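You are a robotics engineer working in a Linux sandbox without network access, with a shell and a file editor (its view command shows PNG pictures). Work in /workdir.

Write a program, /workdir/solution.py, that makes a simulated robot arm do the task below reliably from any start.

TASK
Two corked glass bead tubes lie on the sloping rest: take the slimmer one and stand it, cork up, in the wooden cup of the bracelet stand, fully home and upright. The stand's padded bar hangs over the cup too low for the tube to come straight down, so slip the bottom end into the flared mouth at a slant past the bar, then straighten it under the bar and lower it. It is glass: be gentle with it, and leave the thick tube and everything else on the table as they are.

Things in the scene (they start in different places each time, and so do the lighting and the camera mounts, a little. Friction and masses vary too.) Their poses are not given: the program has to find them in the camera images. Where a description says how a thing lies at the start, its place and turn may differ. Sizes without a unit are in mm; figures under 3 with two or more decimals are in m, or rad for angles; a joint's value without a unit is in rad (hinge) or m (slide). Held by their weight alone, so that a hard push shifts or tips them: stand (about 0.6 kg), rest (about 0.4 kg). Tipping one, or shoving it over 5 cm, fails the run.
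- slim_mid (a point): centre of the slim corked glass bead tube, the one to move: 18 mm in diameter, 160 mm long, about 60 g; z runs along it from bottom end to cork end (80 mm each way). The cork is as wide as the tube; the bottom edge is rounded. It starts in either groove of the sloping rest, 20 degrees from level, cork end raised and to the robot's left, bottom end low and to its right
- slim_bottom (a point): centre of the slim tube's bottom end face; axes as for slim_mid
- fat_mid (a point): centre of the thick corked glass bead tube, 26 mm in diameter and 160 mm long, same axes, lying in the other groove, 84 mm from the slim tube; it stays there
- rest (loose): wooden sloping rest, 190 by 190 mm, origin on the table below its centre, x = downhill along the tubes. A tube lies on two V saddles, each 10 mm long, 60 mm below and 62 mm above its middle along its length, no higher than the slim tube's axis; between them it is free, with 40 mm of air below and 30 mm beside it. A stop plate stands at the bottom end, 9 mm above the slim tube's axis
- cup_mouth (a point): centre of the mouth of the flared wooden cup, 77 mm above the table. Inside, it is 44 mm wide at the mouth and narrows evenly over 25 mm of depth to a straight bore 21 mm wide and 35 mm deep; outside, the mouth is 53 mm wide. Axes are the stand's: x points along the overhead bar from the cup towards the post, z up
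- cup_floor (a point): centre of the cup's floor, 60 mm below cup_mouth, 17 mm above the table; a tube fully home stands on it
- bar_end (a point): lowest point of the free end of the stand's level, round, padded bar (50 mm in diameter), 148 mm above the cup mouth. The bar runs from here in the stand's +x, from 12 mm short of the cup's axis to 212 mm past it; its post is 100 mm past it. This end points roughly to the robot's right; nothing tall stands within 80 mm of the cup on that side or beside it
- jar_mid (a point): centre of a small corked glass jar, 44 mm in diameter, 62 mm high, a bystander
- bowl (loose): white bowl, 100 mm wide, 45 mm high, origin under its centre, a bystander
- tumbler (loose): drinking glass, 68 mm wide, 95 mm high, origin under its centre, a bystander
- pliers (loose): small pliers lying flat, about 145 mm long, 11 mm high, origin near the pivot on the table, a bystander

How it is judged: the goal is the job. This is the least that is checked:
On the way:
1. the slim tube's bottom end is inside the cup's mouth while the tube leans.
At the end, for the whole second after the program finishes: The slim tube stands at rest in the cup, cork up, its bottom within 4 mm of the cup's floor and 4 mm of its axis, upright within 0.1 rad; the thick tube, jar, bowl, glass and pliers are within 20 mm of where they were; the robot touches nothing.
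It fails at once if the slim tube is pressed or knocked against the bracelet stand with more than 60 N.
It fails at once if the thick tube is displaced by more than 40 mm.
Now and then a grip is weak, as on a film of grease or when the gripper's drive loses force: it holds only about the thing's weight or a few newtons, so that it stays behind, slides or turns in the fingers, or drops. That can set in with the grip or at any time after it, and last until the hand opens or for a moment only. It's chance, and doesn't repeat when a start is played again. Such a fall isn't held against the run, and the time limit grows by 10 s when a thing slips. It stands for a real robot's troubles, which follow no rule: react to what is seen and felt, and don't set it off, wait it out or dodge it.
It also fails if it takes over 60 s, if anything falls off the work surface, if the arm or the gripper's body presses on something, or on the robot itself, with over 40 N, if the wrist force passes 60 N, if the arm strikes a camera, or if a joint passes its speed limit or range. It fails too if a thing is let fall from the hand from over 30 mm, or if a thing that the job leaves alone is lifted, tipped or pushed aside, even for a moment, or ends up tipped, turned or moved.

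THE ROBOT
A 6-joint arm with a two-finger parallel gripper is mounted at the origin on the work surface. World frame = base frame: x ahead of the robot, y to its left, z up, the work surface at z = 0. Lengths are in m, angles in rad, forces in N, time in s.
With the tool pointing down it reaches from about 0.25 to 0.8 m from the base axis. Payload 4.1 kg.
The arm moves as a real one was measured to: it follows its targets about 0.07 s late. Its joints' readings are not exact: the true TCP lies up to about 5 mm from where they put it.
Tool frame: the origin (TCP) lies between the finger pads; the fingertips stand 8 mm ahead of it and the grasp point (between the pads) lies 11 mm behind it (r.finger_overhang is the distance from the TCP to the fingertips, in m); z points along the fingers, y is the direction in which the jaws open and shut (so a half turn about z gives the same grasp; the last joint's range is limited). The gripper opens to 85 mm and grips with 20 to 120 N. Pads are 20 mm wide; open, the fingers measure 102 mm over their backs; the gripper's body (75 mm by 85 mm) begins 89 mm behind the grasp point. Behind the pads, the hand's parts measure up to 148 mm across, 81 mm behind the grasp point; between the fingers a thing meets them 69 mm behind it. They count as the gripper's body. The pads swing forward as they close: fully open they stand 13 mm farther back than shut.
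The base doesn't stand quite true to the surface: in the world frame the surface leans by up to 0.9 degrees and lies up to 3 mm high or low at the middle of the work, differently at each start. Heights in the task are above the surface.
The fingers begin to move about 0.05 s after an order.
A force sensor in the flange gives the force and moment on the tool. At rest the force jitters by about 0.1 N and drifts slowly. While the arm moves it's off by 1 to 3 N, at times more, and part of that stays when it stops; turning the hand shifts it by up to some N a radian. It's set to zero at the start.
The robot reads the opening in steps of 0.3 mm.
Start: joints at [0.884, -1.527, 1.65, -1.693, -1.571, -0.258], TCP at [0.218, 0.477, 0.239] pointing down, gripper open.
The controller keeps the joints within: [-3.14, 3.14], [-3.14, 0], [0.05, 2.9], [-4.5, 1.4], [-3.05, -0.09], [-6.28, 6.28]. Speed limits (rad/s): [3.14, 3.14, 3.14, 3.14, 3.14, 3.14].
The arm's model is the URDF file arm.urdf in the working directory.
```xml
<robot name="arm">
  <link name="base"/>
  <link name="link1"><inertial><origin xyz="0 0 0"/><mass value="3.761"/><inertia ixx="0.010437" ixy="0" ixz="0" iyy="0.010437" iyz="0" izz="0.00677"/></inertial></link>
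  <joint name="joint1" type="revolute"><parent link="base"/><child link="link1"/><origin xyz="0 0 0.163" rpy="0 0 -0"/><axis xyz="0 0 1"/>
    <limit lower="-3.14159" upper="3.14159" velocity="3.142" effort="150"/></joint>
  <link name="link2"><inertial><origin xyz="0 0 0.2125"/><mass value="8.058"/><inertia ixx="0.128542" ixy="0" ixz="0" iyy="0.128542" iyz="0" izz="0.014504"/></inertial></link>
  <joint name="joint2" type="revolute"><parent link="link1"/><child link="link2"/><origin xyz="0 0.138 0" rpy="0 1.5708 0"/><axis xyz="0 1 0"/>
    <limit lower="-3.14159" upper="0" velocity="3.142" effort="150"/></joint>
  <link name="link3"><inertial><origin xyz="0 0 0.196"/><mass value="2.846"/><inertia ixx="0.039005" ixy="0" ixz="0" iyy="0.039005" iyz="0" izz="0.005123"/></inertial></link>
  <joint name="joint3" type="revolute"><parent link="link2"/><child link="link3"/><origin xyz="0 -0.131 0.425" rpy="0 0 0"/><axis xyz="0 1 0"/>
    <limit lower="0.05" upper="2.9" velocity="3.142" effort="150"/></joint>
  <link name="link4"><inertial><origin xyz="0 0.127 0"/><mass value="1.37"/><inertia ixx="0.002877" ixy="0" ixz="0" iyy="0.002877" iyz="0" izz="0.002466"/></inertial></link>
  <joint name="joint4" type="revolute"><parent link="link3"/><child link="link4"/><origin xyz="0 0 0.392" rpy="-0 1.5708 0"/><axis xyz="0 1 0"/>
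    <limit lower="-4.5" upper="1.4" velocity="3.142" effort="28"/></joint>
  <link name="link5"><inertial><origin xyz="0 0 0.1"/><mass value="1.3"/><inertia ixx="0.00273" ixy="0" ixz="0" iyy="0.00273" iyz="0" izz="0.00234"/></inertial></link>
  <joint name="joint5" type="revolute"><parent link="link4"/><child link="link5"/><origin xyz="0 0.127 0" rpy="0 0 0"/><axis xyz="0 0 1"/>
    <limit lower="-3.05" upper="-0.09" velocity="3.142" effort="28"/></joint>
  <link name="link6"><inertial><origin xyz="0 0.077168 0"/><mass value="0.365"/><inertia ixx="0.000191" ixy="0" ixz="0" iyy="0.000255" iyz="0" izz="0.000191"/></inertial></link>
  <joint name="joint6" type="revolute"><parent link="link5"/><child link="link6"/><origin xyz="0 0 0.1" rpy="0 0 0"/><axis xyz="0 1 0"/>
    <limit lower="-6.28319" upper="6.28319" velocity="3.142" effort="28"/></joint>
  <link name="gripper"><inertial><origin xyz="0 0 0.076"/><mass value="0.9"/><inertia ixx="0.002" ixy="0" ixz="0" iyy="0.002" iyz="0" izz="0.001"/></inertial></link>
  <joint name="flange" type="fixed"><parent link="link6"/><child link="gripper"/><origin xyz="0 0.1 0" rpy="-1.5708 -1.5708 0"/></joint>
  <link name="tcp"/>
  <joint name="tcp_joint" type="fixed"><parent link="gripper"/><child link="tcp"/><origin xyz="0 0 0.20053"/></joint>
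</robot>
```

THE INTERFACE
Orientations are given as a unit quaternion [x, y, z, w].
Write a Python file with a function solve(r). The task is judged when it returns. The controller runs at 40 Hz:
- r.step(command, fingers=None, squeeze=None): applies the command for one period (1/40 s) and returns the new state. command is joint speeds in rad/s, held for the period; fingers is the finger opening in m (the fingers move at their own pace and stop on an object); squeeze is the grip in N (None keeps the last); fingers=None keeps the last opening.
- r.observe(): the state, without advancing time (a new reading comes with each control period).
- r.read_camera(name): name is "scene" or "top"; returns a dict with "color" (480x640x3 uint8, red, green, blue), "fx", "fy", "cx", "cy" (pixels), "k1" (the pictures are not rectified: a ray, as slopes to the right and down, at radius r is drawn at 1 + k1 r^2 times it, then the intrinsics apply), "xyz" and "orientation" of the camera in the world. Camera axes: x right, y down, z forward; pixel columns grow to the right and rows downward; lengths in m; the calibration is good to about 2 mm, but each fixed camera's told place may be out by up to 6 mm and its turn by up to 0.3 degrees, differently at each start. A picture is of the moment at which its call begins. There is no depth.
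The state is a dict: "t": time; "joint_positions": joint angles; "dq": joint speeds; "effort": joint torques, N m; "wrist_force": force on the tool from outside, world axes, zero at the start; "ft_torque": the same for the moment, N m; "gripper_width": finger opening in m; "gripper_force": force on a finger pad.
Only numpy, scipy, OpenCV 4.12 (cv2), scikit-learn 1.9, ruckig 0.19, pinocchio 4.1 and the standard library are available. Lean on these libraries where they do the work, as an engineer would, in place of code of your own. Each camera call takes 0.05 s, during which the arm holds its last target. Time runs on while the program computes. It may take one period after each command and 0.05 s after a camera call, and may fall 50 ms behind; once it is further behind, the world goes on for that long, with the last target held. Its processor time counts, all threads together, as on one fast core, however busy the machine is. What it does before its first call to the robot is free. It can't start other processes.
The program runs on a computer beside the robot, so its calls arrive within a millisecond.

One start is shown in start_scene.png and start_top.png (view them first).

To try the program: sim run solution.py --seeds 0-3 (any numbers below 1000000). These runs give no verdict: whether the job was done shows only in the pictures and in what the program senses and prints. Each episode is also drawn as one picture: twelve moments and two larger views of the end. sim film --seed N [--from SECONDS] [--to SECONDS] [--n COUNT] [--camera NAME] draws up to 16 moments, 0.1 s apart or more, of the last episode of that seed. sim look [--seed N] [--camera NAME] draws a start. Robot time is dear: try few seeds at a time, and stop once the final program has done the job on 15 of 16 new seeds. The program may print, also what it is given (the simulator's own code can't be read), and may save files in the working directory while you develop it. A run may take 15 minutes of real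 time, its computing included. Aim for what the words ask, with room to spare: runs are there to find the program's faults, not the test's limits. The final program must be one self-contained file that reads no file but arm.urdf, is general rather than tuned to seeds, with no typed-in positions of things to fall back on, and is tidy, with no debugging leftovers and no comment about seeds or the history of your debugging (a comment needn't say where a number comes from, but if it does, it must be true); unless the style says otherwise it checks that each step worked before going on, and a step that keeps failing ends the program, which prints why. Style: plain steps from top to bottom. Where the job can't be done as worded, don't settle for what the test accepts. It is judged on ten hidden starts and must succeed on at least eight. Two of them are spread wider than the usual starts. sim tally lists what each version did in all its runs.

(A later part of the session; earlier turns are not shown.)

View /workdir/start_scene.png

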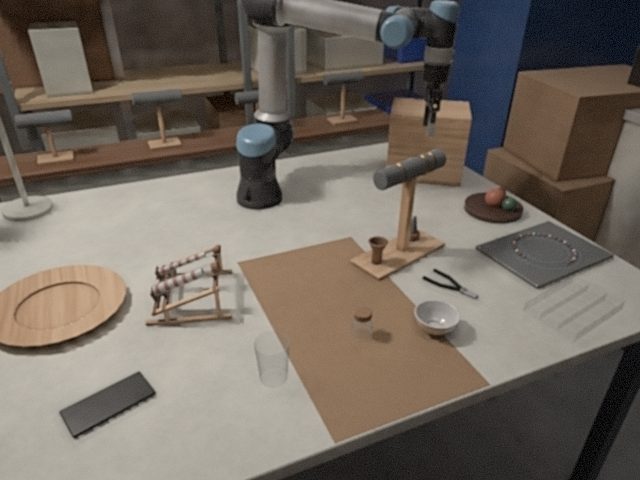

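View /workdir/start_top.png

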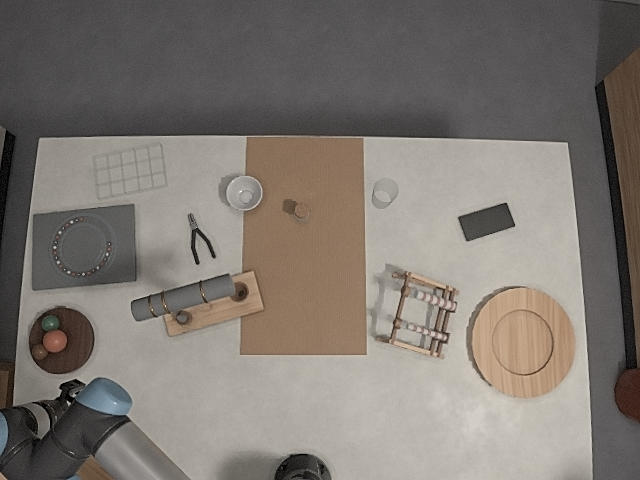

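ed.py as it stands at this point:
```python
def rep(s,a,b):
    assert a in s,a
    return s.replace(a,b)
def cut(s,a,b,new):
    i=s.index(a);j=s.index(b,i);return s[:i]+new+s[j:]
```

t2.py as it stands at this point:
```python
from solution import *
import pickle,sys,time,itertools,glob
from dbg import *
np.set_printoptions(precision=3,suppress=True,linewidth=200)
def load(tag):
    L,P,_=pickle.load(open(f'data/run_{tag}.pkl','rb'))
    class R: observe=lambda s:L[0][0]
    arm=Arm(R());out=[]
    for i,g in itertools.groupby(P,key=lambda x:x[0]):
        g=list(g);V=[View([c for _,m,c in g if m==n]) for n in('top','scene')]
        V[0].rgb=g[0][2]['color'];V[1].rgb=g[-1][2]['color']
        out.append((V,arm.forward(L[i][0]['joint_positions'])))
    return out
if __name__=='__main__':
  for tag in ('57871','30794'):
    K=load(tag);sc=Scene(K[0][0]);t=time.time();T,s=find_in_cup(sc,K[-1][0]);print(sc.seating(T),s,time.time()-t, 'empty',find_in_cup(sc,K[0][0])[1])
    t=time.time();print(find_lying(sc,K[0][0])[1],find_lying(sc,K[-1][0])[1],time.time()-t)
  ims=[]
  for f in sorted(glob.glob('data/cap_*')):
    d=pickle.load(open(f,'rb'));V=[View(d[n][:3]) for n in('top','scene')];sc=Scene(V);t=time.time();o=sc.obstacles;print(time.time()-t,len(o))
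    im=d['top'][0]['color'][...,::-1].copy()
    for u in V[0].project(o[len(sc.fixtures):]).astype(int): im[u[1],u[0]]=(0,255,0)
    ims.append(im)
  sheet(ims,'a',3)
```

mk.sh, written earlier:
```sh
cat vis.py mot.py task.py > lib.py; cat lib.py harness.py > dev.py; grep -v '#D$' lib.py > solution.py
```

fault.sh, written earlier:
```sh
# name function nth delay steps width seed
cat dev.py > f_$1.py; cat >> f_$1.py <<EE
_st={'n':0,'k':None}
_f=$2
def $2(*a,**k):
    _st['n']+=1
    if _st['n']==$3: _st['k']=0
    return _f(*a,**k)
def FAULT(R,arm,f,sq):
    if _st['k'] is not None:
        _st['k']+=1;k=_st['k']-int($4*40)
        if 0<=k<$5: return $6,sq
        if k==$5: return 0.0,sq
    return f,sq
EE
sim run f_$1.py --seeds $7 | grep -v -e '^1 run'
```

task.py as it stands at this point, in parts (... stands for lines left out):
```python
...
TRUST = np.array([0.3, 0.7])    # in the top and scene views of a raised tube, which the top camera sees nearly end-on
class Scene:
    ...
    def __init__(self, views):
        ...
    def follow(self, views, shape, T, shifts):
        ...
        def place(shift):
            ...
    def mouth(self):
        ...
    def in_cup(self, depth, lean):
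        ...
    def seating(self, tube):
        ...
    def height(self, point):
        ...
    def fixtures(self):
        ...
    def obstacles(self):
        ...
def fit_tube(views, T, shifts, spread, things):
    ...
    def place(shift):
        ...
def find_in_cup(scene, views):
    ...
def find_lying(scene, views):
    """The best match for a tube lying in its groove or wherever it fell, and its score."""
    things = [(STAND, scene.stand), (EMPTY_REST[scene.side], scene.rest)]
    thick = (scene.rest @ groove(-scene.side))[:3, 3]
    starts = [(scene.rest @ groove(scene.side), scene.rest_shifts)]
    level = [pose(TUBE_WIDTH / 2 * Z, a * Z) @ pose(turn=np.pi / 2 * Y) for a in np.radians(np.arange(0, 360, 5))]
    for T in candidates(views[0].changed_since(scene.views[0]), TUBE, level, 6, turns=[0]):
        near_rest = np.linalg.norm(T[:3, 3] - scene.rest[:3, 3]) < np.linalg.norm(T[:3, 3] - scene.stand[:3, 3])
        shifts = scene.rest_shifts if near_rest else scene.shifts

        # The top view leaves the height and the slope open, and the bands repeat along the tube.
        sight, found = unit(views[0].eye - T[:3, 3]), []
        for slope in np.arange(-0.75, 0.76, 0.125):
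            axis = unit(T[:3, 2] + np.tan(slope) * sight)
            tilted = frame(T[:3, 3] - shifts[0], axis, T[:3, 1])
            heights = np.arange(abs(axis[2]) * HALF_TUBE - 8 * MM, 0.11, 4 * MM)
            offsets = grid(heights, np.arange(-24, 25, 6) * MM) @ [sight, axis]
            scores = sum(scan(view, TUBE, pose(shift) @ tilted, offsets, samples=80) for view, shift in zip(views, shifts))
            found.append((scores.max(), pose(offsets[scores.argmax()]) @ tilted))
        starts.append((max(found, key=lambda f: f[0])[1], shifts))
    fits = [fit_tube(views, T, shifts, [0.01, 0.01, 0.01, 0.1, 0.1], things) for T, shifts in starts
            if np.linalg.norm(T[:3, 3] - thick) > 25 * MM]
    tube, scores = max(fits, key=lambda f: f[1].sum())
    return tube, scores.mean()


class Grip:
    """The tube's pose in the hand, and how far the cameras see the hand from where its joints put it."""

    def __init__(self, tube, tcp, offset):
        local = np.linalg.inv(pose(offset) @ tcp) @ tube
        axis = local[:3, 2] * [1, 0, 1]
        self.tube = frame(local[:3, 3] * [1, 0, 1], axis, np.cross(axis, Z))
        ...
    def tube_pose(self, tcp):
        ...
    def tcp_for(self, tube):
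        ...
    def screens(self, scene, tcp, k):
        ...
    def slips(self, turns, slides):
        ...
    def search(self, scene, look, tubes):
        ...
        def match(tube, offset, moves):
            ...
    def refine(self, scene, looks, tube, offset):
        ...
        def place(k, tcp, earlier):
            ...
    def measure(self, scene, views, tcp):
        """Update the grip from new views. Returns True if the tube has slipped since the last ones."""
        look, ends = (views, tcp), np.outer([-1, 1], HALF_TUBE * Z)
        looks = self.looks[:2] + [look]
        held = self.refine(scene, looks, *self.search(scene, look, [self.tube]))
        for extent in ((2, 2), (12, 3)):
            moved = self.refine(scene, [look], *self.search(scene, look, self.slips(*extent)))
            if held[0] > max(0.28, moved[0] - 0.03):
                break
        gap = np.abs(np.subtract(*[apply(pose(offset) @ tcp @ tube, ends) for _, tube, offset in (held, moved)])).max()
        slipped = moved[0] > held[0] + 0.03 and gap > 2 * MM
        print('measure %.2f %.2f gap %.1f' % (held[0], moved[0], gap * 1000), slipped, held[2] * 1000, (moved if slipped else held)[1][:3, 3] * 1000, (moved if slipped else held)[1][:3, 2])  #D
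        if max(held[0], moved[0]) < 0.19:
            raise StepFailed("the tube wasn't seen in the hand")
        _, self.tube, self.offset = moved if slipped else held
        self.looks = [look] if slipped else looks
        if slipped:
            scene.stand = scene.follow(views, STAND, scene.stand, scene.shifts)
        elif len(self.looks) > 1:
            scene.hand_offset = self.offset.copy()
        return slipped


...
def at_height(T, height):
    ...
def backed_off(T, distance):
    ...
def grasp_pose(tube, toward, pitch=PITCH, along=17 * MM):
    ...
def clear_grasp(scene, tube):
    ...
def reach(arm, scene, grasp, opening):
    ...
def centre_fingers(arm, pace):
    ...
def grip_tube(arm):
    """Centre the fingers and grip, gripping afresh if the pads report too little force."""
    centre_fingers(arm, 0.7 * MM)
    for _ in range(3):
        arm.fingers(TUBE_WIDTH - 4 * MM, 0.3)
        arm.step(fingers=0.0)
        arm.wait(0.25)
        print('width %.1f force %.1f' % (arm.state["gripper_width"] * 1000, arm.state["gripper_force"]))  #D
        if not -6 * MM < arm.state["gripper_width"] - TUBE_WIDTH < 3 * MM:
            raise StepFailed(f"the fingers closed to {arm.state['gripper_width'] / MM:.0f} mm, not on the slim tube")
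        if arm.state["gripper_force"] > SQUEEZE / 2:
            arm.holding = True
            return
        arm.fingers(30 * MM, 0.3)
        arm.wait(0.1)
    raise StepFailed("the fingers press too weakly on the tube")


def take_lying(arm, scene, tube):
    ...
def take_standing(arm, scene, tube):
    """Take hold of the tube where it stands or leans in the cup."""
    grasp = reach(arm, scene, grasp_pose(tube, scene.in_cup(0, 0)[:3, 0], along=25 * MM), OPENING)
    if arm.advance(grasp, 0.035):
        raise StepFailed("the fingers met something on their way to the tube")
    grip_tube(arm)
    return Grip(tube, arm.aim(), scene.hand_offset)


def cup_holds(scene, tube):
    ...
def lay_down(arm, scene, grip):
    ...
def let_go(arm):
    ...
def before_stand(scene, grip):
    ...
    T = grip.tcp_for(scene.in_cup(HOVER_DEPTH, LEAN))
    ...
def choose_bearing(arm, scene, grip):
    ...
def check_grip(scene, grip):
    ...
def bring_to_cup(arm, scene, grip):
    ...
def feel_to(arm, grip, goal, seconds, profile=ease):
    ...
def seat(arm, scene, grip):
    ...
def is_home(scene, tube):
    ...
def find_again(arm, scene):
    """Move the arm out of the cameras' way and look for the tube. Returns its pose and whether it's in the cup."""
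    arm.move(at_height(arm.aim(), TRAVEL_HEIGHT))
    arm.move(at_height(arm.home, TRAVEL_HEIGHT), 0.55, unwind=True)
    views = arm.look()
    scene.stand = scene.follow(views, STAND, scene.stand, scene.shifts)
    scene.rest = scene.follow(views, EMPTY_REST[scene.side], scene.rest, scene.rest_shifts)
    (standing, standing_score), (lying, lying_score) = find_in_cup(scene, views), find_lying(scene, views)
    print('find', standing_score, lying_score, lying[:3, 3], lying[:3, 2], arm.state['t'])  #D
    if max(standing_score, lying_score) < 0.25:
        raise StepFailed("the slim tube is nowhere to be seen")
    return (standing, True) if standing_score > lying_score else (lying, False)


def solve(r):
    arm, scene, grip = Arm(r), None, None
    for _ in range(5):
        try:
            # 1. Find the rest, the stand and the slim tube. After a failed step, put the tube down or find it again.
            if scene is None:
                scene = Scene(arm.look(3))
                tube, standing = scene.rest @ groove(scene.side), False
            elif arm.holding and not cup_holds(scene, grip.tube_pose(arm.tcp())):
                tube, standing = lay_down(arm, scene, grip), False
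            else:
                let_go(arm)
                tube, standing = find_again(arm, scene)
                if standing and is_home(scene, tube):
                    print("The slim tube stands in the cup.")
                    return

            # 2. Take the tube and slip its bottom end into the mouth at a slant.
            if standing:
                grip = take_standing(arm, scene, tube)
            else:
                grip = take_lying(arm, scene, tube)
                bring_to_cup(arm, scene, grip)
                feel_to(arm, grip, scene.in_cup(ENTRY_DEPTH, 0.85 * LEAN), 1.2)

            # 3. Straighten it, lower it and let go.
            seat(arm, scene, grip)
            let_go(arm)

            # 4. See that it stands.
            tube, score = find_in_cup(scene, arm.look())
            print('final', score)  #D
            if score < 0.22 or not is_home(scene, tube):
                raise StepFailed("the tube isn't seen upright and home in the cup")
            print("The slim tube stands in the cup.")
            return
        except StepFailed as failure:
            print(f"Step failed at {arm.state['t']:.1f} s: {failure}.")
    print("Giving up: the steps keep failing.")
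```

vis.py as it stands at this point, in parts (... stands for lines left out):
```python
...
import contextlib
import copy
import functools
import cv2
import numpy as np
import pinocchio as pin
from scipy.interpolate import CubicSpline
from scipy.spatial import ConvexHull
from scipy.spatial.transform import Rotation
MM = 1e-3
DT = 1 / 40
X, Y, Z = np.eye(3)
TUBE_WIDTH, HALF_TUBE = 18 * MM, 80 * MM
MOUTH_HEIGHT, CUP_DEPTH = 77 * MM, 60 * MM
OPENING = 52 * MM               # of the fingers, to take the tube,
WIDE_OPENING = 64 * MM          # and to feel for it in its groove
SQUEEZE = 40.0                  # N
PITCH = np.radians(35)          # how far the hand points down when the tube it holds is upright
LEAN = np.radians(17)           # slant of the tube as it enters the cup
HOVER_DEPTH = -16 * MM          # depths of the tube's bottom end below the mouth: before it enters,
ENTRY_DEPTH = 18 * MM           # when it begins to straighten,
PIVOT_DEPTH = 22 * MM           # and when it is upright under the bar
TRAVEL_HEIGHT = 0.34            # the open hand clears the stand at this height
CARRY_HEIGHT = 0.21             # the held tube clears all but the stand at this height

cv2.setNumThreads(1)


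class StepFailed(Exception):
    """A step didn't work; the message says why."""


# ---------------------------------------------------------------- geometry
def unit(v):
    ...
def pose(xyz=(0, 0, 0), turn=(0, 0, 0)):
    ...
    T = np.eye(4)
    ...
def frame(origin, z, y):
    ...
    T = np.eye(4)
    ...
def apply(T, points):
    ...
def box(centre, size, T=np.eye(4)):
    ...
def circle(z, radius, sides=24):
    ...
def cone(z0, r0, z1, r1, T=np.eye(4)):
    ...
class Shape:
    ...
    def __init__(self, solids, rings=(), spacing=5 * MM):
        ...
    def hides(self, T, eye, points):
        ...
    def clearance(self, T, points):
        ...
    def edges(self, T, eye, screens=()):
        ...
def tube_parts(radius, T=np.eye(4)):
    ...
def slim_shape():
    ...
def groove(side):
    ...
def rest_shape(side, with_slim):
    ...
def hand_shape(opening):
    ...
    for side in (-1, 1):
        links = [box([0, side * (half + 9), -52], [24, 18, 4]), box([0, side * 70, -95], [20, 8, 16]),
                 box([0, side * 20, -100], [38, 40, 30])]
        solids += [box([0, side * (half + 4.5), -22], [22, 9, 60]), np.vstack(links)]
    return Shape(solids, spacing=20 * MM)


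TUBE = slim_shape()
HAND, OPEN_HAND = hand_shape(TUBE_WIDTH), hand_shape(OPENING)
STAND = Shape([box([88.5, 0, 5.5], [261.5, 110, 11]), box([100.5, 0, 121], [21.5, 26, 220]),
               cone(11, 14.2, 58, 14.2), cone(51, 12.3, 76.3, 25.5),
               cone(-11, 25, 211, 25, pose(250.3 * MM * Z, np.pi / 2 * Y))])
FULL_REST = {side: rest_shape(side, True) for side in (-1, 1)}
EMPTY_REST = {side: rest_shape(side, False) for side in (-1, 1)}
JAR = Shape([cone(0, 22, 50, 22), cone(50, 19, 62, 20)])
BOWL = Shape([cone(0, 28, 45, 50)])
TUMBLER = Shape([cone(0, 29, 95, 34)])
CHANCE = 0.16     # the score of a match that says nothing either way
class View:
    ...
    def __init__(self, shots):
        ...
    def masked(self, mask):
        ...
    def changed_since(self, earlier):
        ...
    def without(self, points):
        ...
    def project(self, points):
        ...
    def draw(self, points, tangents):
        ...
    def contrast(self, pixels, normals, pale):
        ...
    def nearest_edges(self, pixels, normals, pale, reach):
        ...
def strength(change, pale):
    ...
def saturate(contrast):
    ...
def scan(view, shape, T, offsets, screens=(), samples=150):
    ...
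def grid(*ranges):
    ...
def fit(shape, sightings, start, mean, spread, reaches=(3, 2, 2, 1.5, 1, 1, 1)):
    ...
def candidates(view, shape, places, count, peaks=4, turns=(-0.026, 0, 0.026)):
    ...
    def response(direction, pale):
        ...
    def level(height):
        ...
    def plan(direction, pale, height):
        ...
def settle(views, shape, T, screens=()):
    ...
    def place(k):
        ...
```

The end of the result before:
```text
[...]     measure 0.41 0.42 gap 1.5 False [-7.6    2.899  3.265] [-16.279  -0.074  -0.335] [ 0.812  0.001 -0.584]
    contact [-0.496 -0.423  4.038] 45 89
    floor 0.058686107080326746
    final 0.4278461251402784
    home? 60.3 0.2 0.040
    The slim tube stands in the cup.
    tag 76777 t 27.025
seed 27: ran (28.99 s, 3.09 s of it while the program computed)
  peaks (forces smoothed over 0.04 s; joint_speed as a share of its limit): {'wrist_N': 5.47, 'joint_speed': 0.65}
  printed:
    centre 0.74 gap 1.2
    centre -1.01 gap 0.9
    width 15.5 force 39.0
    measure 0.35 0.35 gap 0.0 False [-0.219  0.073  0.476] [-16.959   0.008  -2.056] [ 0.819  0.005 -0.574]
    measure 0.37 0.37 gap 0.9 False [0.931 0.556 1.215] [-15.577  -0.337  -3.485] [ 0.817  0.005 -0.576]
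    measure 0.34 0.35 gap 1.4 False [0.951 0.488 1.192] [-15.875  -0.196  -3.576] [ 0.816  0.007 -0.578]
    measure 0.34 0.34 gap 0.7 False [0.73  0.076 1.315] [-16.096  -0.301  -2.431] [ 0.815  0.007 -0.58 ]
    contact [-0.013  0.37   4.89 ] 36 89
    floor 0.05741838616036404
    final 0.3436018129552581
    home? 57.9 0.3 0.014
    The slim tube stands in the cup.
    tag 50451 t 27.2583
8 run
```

```bash
cd /workdir; python3 - <<'E'
from ed import *
s=open('task.py').read()
s=rep(s,"> SQUEEZE / 2:","> 0.8 * SQUEEZE:")
s=rep(s,"scene.in_cup(0, 0)[:3, 0], along=25 * MM)","scene.in_cup(0, 0)[:3, 0], np.radians(42), 25 * MM)")
s=rep(s,'''{failure}.")
''','''{failure}.")
            if arm.state["t"] > LAST_RETRY:
                print("Giving up: there is no time for another try.")
                return
''')
open('task.py','w').write(s)
s=open('vis.py').read()
s=rep(s,"\ncv2.setNumThreads","LAST_RETRY = 46.0               # s; a try begun later couldn't finish\n\ncv2.setNumThreads")
open('vis.py','w').write(s)
E
sh mk.sh; python3 - <<'E'
import pickle,numpy as np
for t in('03666','01397','32034'):
    L=pickle.load(open(f'/workdir/data/run_{t}.pkl','rb'))[0]
    print(t,[round(s['gripper_force']) for s,_ in L if 9<s['t']<14][::4])
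E
sh fault.sh e grip_tube 1 1.5 20 0.024 14 | grep -v -e room -e measure
cat dev.py > f_f.py; cat >> f_f.py <<'E'
_s=seat;_n=[]
def seat(arm,scene,grip):
    if not _n:
        _n.append(1);arm.holding=False;raise StepFailed('test: left leaning')
    return _s(arm,scene,grip)
E
sim run f_f.py --seeds 15 | grep -v room;  sh fault.sh c feel_to 1 1.0 10 0.021 12 | grep -v room
```

```text
03666 [0, 0, 2, 17, 34, 39, 37, 21, 20, 20, 20, 19, 19, 19, 19, 18, 18, 18, 20, 20, 20, 20, 20, 20, 20, 20, 20, 20, 20, 20, 20, 20, 20, 20, 20, 20, 20, 20, 20, 20, 20, 20, 20, 20, 20, 20, 20, 20, 20, 20]
01397 [0, 0, 0, 0, 0, 0, 0, 0, 0, 0, 0, 0, 1, 0, 0, 6, 29, 39, 39, 5, 0, 0, 0, 0, 0, 0, 12, 40, 40, 40, 39, 39, 39, 39, 39, 39, 39, 39, 39, 39, 39, 39, 39, 39, 39, 39, 39, 39, 39, 39]
32034 [0, 0, 0, 0, 0, 0, 27, 39, 13, 11, 10, 12, 45, 45, 45, 45, 45, 45, 45, 45, 45, 45, 45, 45, 45, 45, 45, 45, 45, 45, 45, 45, 45, 45, 45, 45, 45, 45, 45, 45, 45, 46, 46, 46, 46, 46, 46, 46, 46, 46]
seed 14: ran (31.17 s, 5.47 s of it while the program computed)
  peaks (forces smoothed over 0.04 s; joint_speed as a share of its limit): {'wrist_N': 4.62, 'joint_speed': 0.65}
  printed:
    scene [0.47  0.404] 1.079582983250344 [0.594 0.486] -1 [ 0.639 -0.17  -0.002] [ 0.524  0.06  -0.   ] [-0.521  0.853]
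    centre 0.86 gap 6.6
    centre -1.27 gap 0.9
    width 15.5 force 39.0
    follow [-0.202  0.215 -0.003]
    follow [-0.135  0.214 -0.002]
    seat 0.01814924028649402 0.00024472348332468563 0.2512698192719984
    contact [ 0.499 -0.292  4.722] 55 89
    floor 0.05999351584573394
    final 0.3934891987312009
    home? 60.7 0.1 0.020
    The slim tube stands in the cup.
    tag 02219 t 29.4083
seed 14 drawn, picture: /workdir/pics/film_36_14.png
seed 15: ran (28.86 s, 4.06 s of it while the program computed)
  peaks (forces smoothed over 0.04 s; joint_speed as a share of its limit): {'wrist_N': 3.36, 'joint_speed': 0.65}
  printed:
    scene [0.468 0.461] 1.1546053999127355 [0.602 0.552] -1 [ 0.474 -0.306 -0.006] [ 0.475  0.118 -0.   ] [-0.06   0.998]
    centre 0.49 gap 7.6
    centre -0.97 gap 0.9
    width 15.5 force 39.0
    measure 0.39 0.39 gap 0.0 False [-6.854  0.562  0.792] [-22.844   0.013   2.785] [ 0.822  0.003 -0.57 ]
    measure 0.43 0.39 gap 3.0 False [-2.128  1.253  2.151] [-17.915  -0.037   1.736] [ 0.821  0.005 -0.571]
    measure 0.39 0.38 gap 1.0 False [-3.082  1.324  2.576] [-18.808  -0.061   1.852] [ 0.82   0.002 -0.572]
    Step failed at 20.0 s: test: left leaning.
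    follow [0.335 0.067 0.001]
    follow [-1.234 -0.365 -0.02 ]
    find 0.41817853802360183 0.3982336336165675 [ 0.462 -0.246  0.056] [0.782 0.048 0.622] 25.8833
    home? 60.0 0.5 0.006
    The slim tube stands in the cup.
    tag 19081 t 25.8833
seed 15 drawn, picture: /workdir/pics/film_37_15.png
1 run
seed 12: ran (25.26 s, 3.96 s of it while the program computed)
  peaks (forces smoothed over 0.04 s; joint_speed as a share of its limit): {'wrist_N': 3.62, 'joint_speed': 0.65}
  printed:
    scene [0.483 0.44 ] 1.1343645379906055 [0.585 0.549] -1 [ 0.446 -0.232 -0.004] [ 0.488  0.118 -0.002] [-0.139  0.99 ]
    centre 0.72 gap 6.6
    centre -0.68 gap 0.9
    width 15.8 force 39.3
    measure 0.38 0.38 gap 0.0 False [-5.311  2.174  0.326] [-20.04    0.006  -3.1  ] [ 0.822  0.003 -0.57 ]
    measure 0.41 0.40 gap 1.0 False [-2.897  2.755  0.569] [-17.622   0.06   -4.207] [ 0.82   0.006 -0.573]
    measure 0.42 0.40 gap 1.4 False [-3.411  2.415  0.356] [-18.248   0.201  -3.999] [ 0.818  0.007 -0.576]
    measure 0.14 0.36 gap 42.4 True [-1.321  2.418  0.06 ] [-46.274   0.003  28.756] [ 0.939 -0.001 -0.344]
    follow [-0.012 -0.311  0.002]
    seat 0.05855042682131438 0.0010593701111982344 0.010808199072824062
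    final 0.37714073836495005
    home? 59.3 0.5 0.009
    The slim tube stands in the cup.
    tag 38287 t 23.4917
seed 12 drawn, picture: /workdir/pics/film_38_12.png
```

```bash
cd /workdir; python3 - <<'E'
from ed import *
s=open('task.py').read()
s=cut(s,"    fits = [fit_tube(views, T, shifts","class Grip",'''
    # A wooden rod matches the tube's outline too, so the bands count for half of the score.
    found = []
    for T, shifts in starts:
        tube, scores = fit_tube(views, T, shifts, [0.01, 0.01, 0.01, 0.1, 0.1], things)
        bands = [scan(view, BANDS, tube, shift[None])[0] for view, shift in zip(views, shifts)]
        on_thick = np.linalg.norm(apply(np.linalg.inv(thick) @ tube, ENDS)[:, :2], axis=1).max() < 18 * MM
        found.append((tube, 0.0 if on_thick else np.mean([*scores, *bands])))
    return max(found, key=lambda f: f[1])


''')
s=rep(s,"thick = (scene.rest @ groove(-scene.side))[:3, 3]","thick = scene.rest @ groove(-scene.side) @ pose(5 * MM * X)")
s=rep(s,"        look, ends = (views, tcp), np.outer([-1, 1], HALF_TUBE * Z)\n","        look = (views, tcp)\n").replace("tcp @ tube, ends)","tcp @ tube, ENDS)")
s=rep(s,"return (standing, True) if standing_score > lying_score else (lying, False)","return (standing, True) if standing_score > lying_score else (lying, False)")
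open('task.py','w').write(s)
s=open('vis.py').read()
s=rep(s,"TUBE = slim_shape()\n","TUBE = slim_shape()\nBANDS = Shape([], tube_parts(9)[1], spacing=1.5 * MM)\nENDS = np.outer([-1, 1], HALF_TUBE * Z)\n")
open('vis.py','w').write(s)
E
sh mk.sh; cat > t10.py <<'E'
from t2 import *
for tag in sys.argv[1:]:
    K=load(tag);sc=Scene(K[0][0])
    print(tag,'groove %.2f'%find_lying(sc,K[0][0])[1],'absent %.2f'%find_lying(sc,K[-1][0])[1], 'table %.2f'%find_lying(sc,K[1][0])[1] if tag=='80676' else '')
E
export OMP_NUM_THREADS=1; python3 t10.py 80676 19081 57871 30794 & python3 t10.py 09947 72341 03666 50451 & python3 t10.py 02219 79790 73655; wait
```

```text
02219 groove 0.41 absent 0.08 
79790 groove 0.42 absent 0.15 
73655 groove 0.26 absent 0.13 
09947 groove 0.32 absent 0.14 
72341 groove 0.31 absent 0.11 
03666 groove 0.39 absent 0.14 
50451 groove 0.36 absent 0.38 
80676 groove 0.39 absent 0.13 table 0.34
19081 groove 0.37 absent 0.18 
57871 groove 0.35 absent 0.14 
30794 groove 0.39 absent 0.20
```

```bash
cd /workdir; python3 - <<'E'
from t2 import *
for tag,i in(('50451',-1),('73655',0)):
    K=load(tag);sc=Scene(K[0][0]);T,s=find_lying(sc,K[i][0]);print(s,T[:3,2:].T,apply(np.linalg.inv(sc.rest@groove(-sc.side))@T,ENDS)*1000,apply(np.linalg.inv(sc.rest@groove(sc.side))@T,ENDS)*1000,sep='\n')
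E
```

```text
0.3764516730800245
[[-0.048  0.906  0.42 ]
 [ 0.617 -0.25   0.092]]
[[  7.102  -6.219 -78.086]
 [ 20.734  13.694  80.084]]
[[  7.102  77.781 -78.086]
 [ 20.734  97.694  80.084]]
0.2603026880331689
[[ 0.514  0.786  0.343]
 [ 0.358 -0.248  0.072]]
[[ -3.179 -84.723 -82.091]
 [ -2.602 -83.751  77.905]]
[[ -3.179  -0.723 -82.091]
 [ -2.602   0.249  77.905]]
```

```bash
cd /workdir; python3 - <<'E'
from ed import *
s=open('task.py').read()
s=rep(s,"axis=1).max() < 18 * MM","axis=1).mean() < 19 * MM");s=rep(s,"lying_score) < 0.25:","lying_score) < 0.22:")
open('task.py','w').write(s)
E
sh mk.sh; sh fault.sh e grip_tube 1 1.5 36 0.026 14 | grep -v -e room -e measure
cat dev.py > f_f.py; cat >> f_f.py <<'E'
_h=is_home;_n=[]
def is_home(*a):
    _n.append(1);return _h(*a) and len(_n)>2
E
sim run f_f.py --seeds 16 | grep -v room
```

```bash
cd /workdir; sed -n 1,215p solution.py; grep -n "print\|#D" solution.py; awk 'length>120{print FILENAME": "FNR}' solution.py; sed -n '/^def seat/,$p' solution.py; wc -l solution.py
```

```text
seed 14: ran (43.13 s, 4.96 s of it while the program computed)
  peaks (forces smoothed over 0.04 s; joint_speed as a share of its limit): {'wrist_N': 4.5, 'joint_speed': 0.65}
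  printed:
    scene [0.47  0.404] 1.079582983250344 [0.594 0.486] -1 [ 0.639 -0.17  -0.002] [ 0.524  0.06  -0.   ] [-0.521  0.853]
    centre 0.85 gap 6.6
    centre -1.23 gap 0.9
    width 15.5 force 39.0
    Step failed at 11.2 s: the tube slipped out of the fingers.
    follow [-0.134  0.18  -0.002]
    follow [-0.576  0.207 -0.008]
    find 0.14759848912226198 0.4150712039295104 [ 0.595 -0.173  0.077] [-0.042  0.941  0.335] 14.8667
    centre 1.34 gap 7.1
    centre -1.48 gap 0.9
    width 15.5 force 39.2
    seat 0.018342399601106563 0.00035502863742885136 0.25185082607301623
    contact [ 0.092 -0.109  4.096] 57 89
    floor 0.06031280317577589
    final 0.40243203720200443
    home? 61.0 0.2 0.021
    The slim tube stands in the cup.
    tag 02219 t 41.375
seed 14 drawn, picture: /workdir/pics/film_39_14.png
seed 16: ran (30.77 s, 3.24 s of it while the program computed)
  peaks (forces smoothed over 0.04 s; joint_speed as a share of its limit): {'wrist_N': 4.04, 'joint_speed': 0.65}
  printed:
    scene [0.485 0.484] 1.0838689111902986 [0.565 0.519] -1 [ 0.453 -0.23  -0.001] [0.604 0.024 0.   ] [-0.238  0.971]
    centre 0.83 gap 6.1
    centre -0.67 gap 0.9
    width 15.8 force 39.3
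    measure 0.41 0.41 gap 0.1 False [-4.687 -2.585 -1.923] [-18.634  -0.032  -1.246] [ 0.827  0.004 -0.562]
    measure 0.43 0.42 gap 0.5 False [-4.991 -2.861 -1.966] [-19.021  -0.051  -1.956] [ 0.825  0.002 -0.565]
    measure 0.43 0.42 gap 1.3 False [-5.67  -2.992 -1.793] [-19.8     0.142  -1.695] [ 0.825  0.011 -0.565]
    measure 0.44 0.43 gap 2.7 False [-5.26  -2.625 -1.765] [-19.388   0.057  -2.029] [ 0.825  0.007 -0.565]
    seat 0.01751585085293171 0.0007277150348351215 0.2525717827478447
    contact [-0.162  0.291  3.628] 67 89
    floor 0.06165363301470782
    final 0.40578082638417734
    home? 61.0 0.3 0.012
    Step failed at 28.1 s: the tube isn't seen upright and home in the cup.
    Step failed at 29.5 s: the move is out of the arm's reach.
    Step failed at 29.5 s: the move is out of the arm's reach.
    Step failed at 29.5 s: the move is out of the arm's reach.
    Step failed at 29.5 s: the move is out of the arm's reach.
    Giving up: the steps keep failing.
    tag 04093 t 29.4667
seed 16 drawn, picture: /workdir/pics/film_40_16.png
1 run
```

```text
"""Take the slim bead tube from the sloping rest and stand it in the cup under the bracelet stand's bar.

The rest, the stand and the tube are found by fitting edge models to both cameras' pictures.
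The held tube is measured next to the cup, so that the errors of the cameras and of the arm
cancel. Touch centres the fingers on the tube and finds the cup's floor.
"""
import contextlib
import copy
import functools

import cv2
import numpy as np
import pinocchio as pin
from scipy.interpolate import CubicSpline
from scipy.spatial import ConvexHull
from scipy.spatial.transform import Rotation

MM = 1e-3
DT = 1 / 40
X, Y, Z = np.eye(3)

TUBE_WIDTH, HALF_TUBE = 18 * MM, 80 * MM
MOUTH_HEIGHT, CUP_DEPTH = 77 * MM, 60 * MM
OPENING = 52 * MM               # of the fingers, to take the tube,
WIDE_OPENING = 64 * MM          # and to feel for it in its groove
SQUEEZE = 40.0                  # N
PITCH = np.radians(35)          # how far the hand points down when the tube it holds is upright
LEAN = np.radians(17)           # slant of the tube as it enters the cup
HOVER_DEPTH = -16 * MM          # depths of the tube's bottom end below the mouth: before it enters,
ENTRY_DEPTH = 18 * MM           # when it begins to straighten,
PIVOT_DEPTH = 22 * MM           # and when it is upright under the bar
TRAVEL_HEIGHT = 0.34            # the open hand clears the stand at this height
CARRY_HEIGHT = 0.21             # the held tube clears all but the stand at this height
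LAST_RETRY = 46.0               # s; a try begun later couldn't finish

cv2.setNumThreads(1)


class StepFailed(Exception):
    """A step didn't work; the message says why."""


# ---------------------------------------------------------------- geometry

def unit(v):
    return v / np.linalg.norm(v, axis=-1, keepdims=True)


def pose(xyz=(0, 0, 0), turn=(0, 0, 0)):
    """4x4 transform from a position and a rotation vector."""
    T = np.eye(4)
    T[:3, :3] = cv2.Rodrigues(np.array(turn, float))[0]
    T[:3, 3] = xyz
    return T


def frame(origin, z, y):
    """4x4 transform with the given z axis and its y axis as near to y as can be."""
    z = unit(z)
    x = unit(np.cross(y, z))
    T = np.eye(4)
    T[:3] = np.column_stack([x, np.cross(z, x), z, origin])
    return T


def apply(T, points):
    return np.asarray(points) @ T[:3, :3].T + T[:3, 3]


# ---------------------------------------------------------------- shape models

def box(centre, size, T=np.eye(4)):
    """Corners of a box given in mm."""
    signs = np.array(list(np.ndindex(2, 2, 2))) - 0.5
    return apply(T, (signs * size + centre) * MM)


def circle(z, radius, sides=24):
    a = np.arange(sides) * 2 * np.pi / sides
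    return np.column_stack([radius * np.cos(a), radius * np.sin(a), np.full(sides, z)]) * MM


def cone(z0, r0, z1, r1, T=np.eye(4)):
    """Corners of a cylinder or cut cone along z, given in mm."""
    return apply(T, np.vstack([circle(z0, r0), circle(z1, r1)]))


class Shape:
    """A thing made of convex solids, as sample points along its edges.

    rings are colour borders round a cylinder: (pose, z, radius, pale), where
    pale is +1 or -1 if the paler colour lies towards +z or -z, and 0 if unknown.
    """

    def __init__(self, solids, rings=(), spacing=5 * MM):
        self.planes, rows = [], []
        for corners in solids:
            hull = ConvexHull(corners)
            self.planes.append(np.unique(hull.equations.round(7), axis=0))
            for i, j in {(i, j) for i, near in enumerate(hull.neighbors) for j in near if i < j}:
                n1, n2 = hull.equations[[i, j], :3]
                if n1 @ n2 > 0.9999:
                    continue
                a, b = corners[np.intersect1d(hull.simplices[i], hull.simplices[j])]
                count = max(1, round(np.linalg.norm(b - a) / spacing))
                for f in (np.arange(count) + 0.5) / count:
                    rows.append([*(a + f * (b - a)), *unit(b - a), *n1, *n2, n1 @ n2 < 0.6, 0])
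        for T, z, radius, pale in rings:
            for p in circle(z, radius, max(12, round(2 * np.pi * radius * MM / spacing))):
                out = T[:3, :3] @ unit(p * [1, 1, 0])
                rows.append([*apply(T, p), *np.cross(T[:3, 2], out), *out, *out, 1, pale])
        self.rows = np.array(rows)

    def hides(self, T, eye, points):
        """Which of the points this shape, placed at T, hides from the eye."""
        back = np.linalg.inv(T)
        start = apply(back, points)
        ray = apply(back, eye) - start
        hidden = np.zeros(len(points), bool)
        for planes in self.planes:
            outside = start @ planes[:, :3].T + planes[:, 3] + 0.4 * MM
            rate = ray @ planes[:, :3].T + 1e-12
            enters = np.where(rate < 0, -outside / rate, 0).max(1)
            leaves = np.where(rate > 0, -outside / rate, 1).min(1)
            hidden |= np.maximum(enters, 0) < leaves
        return hidden

    def clearance(self, T, points):
        """A lower bound on the distance from this shape, placed at T, to the points; negative if one is inside."""
        local = apply(np.linalg.inv(T), points)
        return min((planes[:, :3] @ local.T + planes[:, 3:]).max(0).min() for planes in self.planes)

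    def edges(self, T, eye, screens=()):
        """Points, tangents (in the shape's frame) and polarities of the edges seen from the eye."""
        rows = self.rows
        sight = unit(apply(np.linalg.inv(T), eye) - rows[:, :3])
        face1, face2 = (rows[:, 6:9] * sight).sum(1), (rows[:, 9:12] * sight).sum(1)
        shown = (face1 * face2 < 0) | ((rows[:, 12] > 0) & (np.minimum(face1, face2) > 0.3))

        # Thin out foreshortened edges, so that each counts by its length in the picture.
        length = np.linalg.norm(np.cross(rows[shown, 3:6], sight[shown]), axis=1)
        rows = rows[shown][np.diff(np.round(np.cumsum(length)), prepend=0) > 0]
        for shape, place in [(self, T), *screens]:
            rows = rows[~shape.hides(place, eye, apply(T, rows[:, :3]))]
        return rows[:, :3], rows[:, 3:6], rows[:, 13]


def tube_parts(radius, T=np.eye(4)):
    """Solids and rings of a tube as it shows: the beads, the cork, and five dark bands among the beads."""
    solids = [cone(-79, radius - 1.5, 65, radius - 1.5, T), cone(65, radius, 80, radius, T)]
    rings = [(T, -66.3 + 22 * k + 4.5 * side, radius - 1.5, side) for k in range(5) for side in (-1, 1)]
    return solids, rings


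def slim_shape():
    """The slim tube. Its cork counts twice, being the one mark that doesn't repeat along it."""
    (beads, cork), rings = tube_parts(9)
    return Shape([beads, cork, cork], rings, spacing=3 * MM)


def groove(side):
    """Pose in the rest's frame of the slim tube lying in the groove on the given side (+1 or -1)."""
    return pose(np.array([0.5, side * 42, 79.8]) * MM, -np.radians(70) * Y)


def rest_shape(side, with_slim):
    """The rest and the thick tube, the slim tube's groove being on the given side."""
    slope = groove(0) @ pose(0.6 * MM * Z)
    solids = [box([-19, 0, s], [8.5, 189, 10], slope) for s in (62, -60, -84)]
    for y in (-90.5, 90.5):
        solids += [box([0, y, 4.5], [190, 11, 9]), box([-20.5, y, -10], [9.5, 9.5, 156], slope),
                   box([-66, y, 43], [10, 10, 70]), box([49, y, 22], [10, 10, 28])]
    tubes = [tube_parts(13, groove(-side) @ pose(5 * MM * X))] + with_slim * [tube_parts(9, groove(side))]
    return Shape(solids + [s for t in tubes for s in t[0]], [ring for t in tubes for ring in t[1]])


def hand_shape(opening):
    """Envelope of the fingers, their links, the body and the wrist in the tool frame."""
    half = opening / MM / 2
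    solids = [box([0, 0, -150], [75, 85, 100]), cone(-360, 60, -200, 45)]
    for side in (-1, 1):
        links = [box([0, side * (half + 9), -52], [24, 18, 4]), box([0, side * 70, -95], [20, 8, 16]),
                 box([0, side * 20, -100], [38, 40, 30])]
        solids += [box([0, side * (half + 4.5), -22], [22, 9, 60]), np.vstack(links)]
    return Shape(solids, spacing=20 * MM)


TUBE = slim_shape()
BANDS = Shape([], tube_parts(9)[1], spacing=1.5 * MM)
ENDS = np.outer([-1, 1], HALF_TUBE * Z)
HAND, OPEN_HAND = hand_shape(TUBE_WIDTH), hand_shape(OPENING)
STAND = Shape([box([88.5, 0, 5.5], [261.5, 110, 11]), box([100.5, 0, 121], [21.5, 26, 220]),
               cone(11, 14.2, 58, 14.2), cone(51, 12.3, 76.3, 25.5),
               cone(-11, 25, 211, 25, pose(250.3 * MM * Z, np.pi / 2 * Y))])
FULL_REST = {side: rest_shape(side, True) for side in (-1, 1)}
EMPTY_REST = {side: rest_shape(side, False) for side in (-1, 1)}
JAR = Shape([cone(0, 22, 50, 22), cone(50, 19, 62, 20)])
BOWL = Shape([cone(0, 28, 45, 50)])
TUMBLER = Shape([cone(0, 29, 95, 34)])


# ---------------------------------------------------------------- vision

CHANCE = 0.16     # the score of a match that says nothing either way


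class View:
    """A calibrated picture and its gradients in brightness, redness and yellowness."""

    def __init__(self, shots):
        shot = shots[0]
        self.eye = np.array(shot["xyz"])
        self.axes = Rotation.from_quat(shot["orientation"]).as_matrix()
        self.focal = np.array([shot["fx"], shot["fy"]])
        self.centre = np.array([shot["cx"], shot["cy"]])
1022:                    print("The slim tube stands in the cup.")
1041:            print("The slim tube stands in the cup.")
1044:            print(f"Step failed at {arm.state['t']:.1f} s: {failure}.")
1046:                print("Giving up: there is no time for another try.")
1048:    print("Giving up: the steps keep failing.")
solution.py: 544
solution.py: 637
def seat(arm, scene, grip):
    """With the bottom end in the mouth, straighten the tube under the bar and lower it to the floor."""
    for _ in range(4):
        grip.measure(scene, arm.look(), arm.tcp())
        depth, aside, lean = scene.seating(grip.tube_pose(arm.tcp()))
        if aside > 20 * MM:
            raise StepFailed("the tube's bottom end missed the cup")
        if depth > CUP_DEPTH - 5 * MM and lean < 0.035:
            return
        if depth < ENTRY_DEPTH - 3 * MM:
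            feel_to(arm, grip, scene.in_cup(ENTRY_DEPTH, lean), 1.0)
            continue
        if not feel_to(arm, grip, scene.in_cup(max(depth - 2 * MM, PIVOT_DEPTH), 0), 0.4 + 3 * lean):
            continue
        if depth < CUP_DEPTH - 7 * MM and not feel_to(arm, grip, scene.in_cup(CUP_DEPTH - 7 * MM, 0), 1.6):
            continue
        stopped = not feel_to(arm, grip, scene.in_cup(CUP_DEPTH + 5 * MM, 0), 2.2, profile=lambda f: f)
        if stopped and scene.seating(grip.tube_pose(arm.tcp()))[0] > CUP_DEPTH - 6 * MM:
            return
    raise StepFailed("the tube wouldn't go down to the cup's floor")


def is_home(scene, tube):
    depth, aside, lean = scene.seating(tube)
    return depth > CUP_DEPTH - 6 * MM and aside < 4 * MM and lean < 0.07


def find_again(arm, scene):
    """Move the arm out of the cameras' way and look for the tube. Returns its pose and whether it's in the cup."""
    arm.move(at_height(arm.aim(), TRAVEL_HEIGHT))
    arm.move(at_height(arm.home, TRAVEL_HEIGHT), 0.55, unwind=True)
    views = arm.look()
    scene.stand = scene.follow(views, STAND, scene.stand, scene.shifts)
    scene.rest = scene.follow(views, EMPTY_REST[scene.side], scene.rest, scene.rest_shifts)
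    (standing, standing_score), (lying, lying_score) = find_in_cup(scene, views), find_lying(scene, views)
    if max(standing_score, lying_score) < 0.22:
        raise StepFailed("the slim tube is nowhere to be seen")
    return (standing, True) if standing_score > lying_score else (lying, False)


def solve(r):
    arm, scene, grip = Arm(r), None, None
    for _ in range(5):
        try:
            # 1. Find the rest, the stand and the slim tube. After a failed step, put the tube down or find it again.
            if scene is None:
                scene = Scene(arm.look(3))
                tube, standing = scene.rest @ groove(scene.side), False
            elif arm.holding and not cup_holds(scene, grip.tube_pose(arm.tcp())):
                tube, standing = lay_down(arm, scene, grip), False
            else:
                let_go(arm)
                tube, standing = find_again(arm, scene)
                if standing and is_home(scene, tube):
                    print("The slim tube stands in the cup.")
                    return

            # 2. Take the tube and slip its bottom end into the mouth at a slant.
            if standing:
                grip = take_standing(arm, scene, tube)
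            else:
                grip = take_lying(arm, scene, tube)
                bring_to_cup(arm, scene, grip)
                feel_to(arm, grip, scene.in_cup(ENTRY_DEPTH, 0.85 * LEAN), 1.2)

            # 3. Straighten it, lower it and let go.
            seat(arm, scene, grip)
            let_go(arm)

            # 4. See that it stands.
            tube, score = find_in_cup(scene, arm.look())
            if score < 0.22 or not is_home(scene, tube):
                raise StepFailed("the tube isn't seen upright and home in the cup")
            print("The slim tube stands in the cup.")
            return
        except StepFailed as failure:
            print(f"Step failed at {arm.state['t']:.1f} s: {failure}.")
            if arm.state["t"] > LAST_RETRY:
                print("Giving up: there is no time for another try.")
                return
    print("Giving up: the steps keep failing.")
1048 solution.py
```

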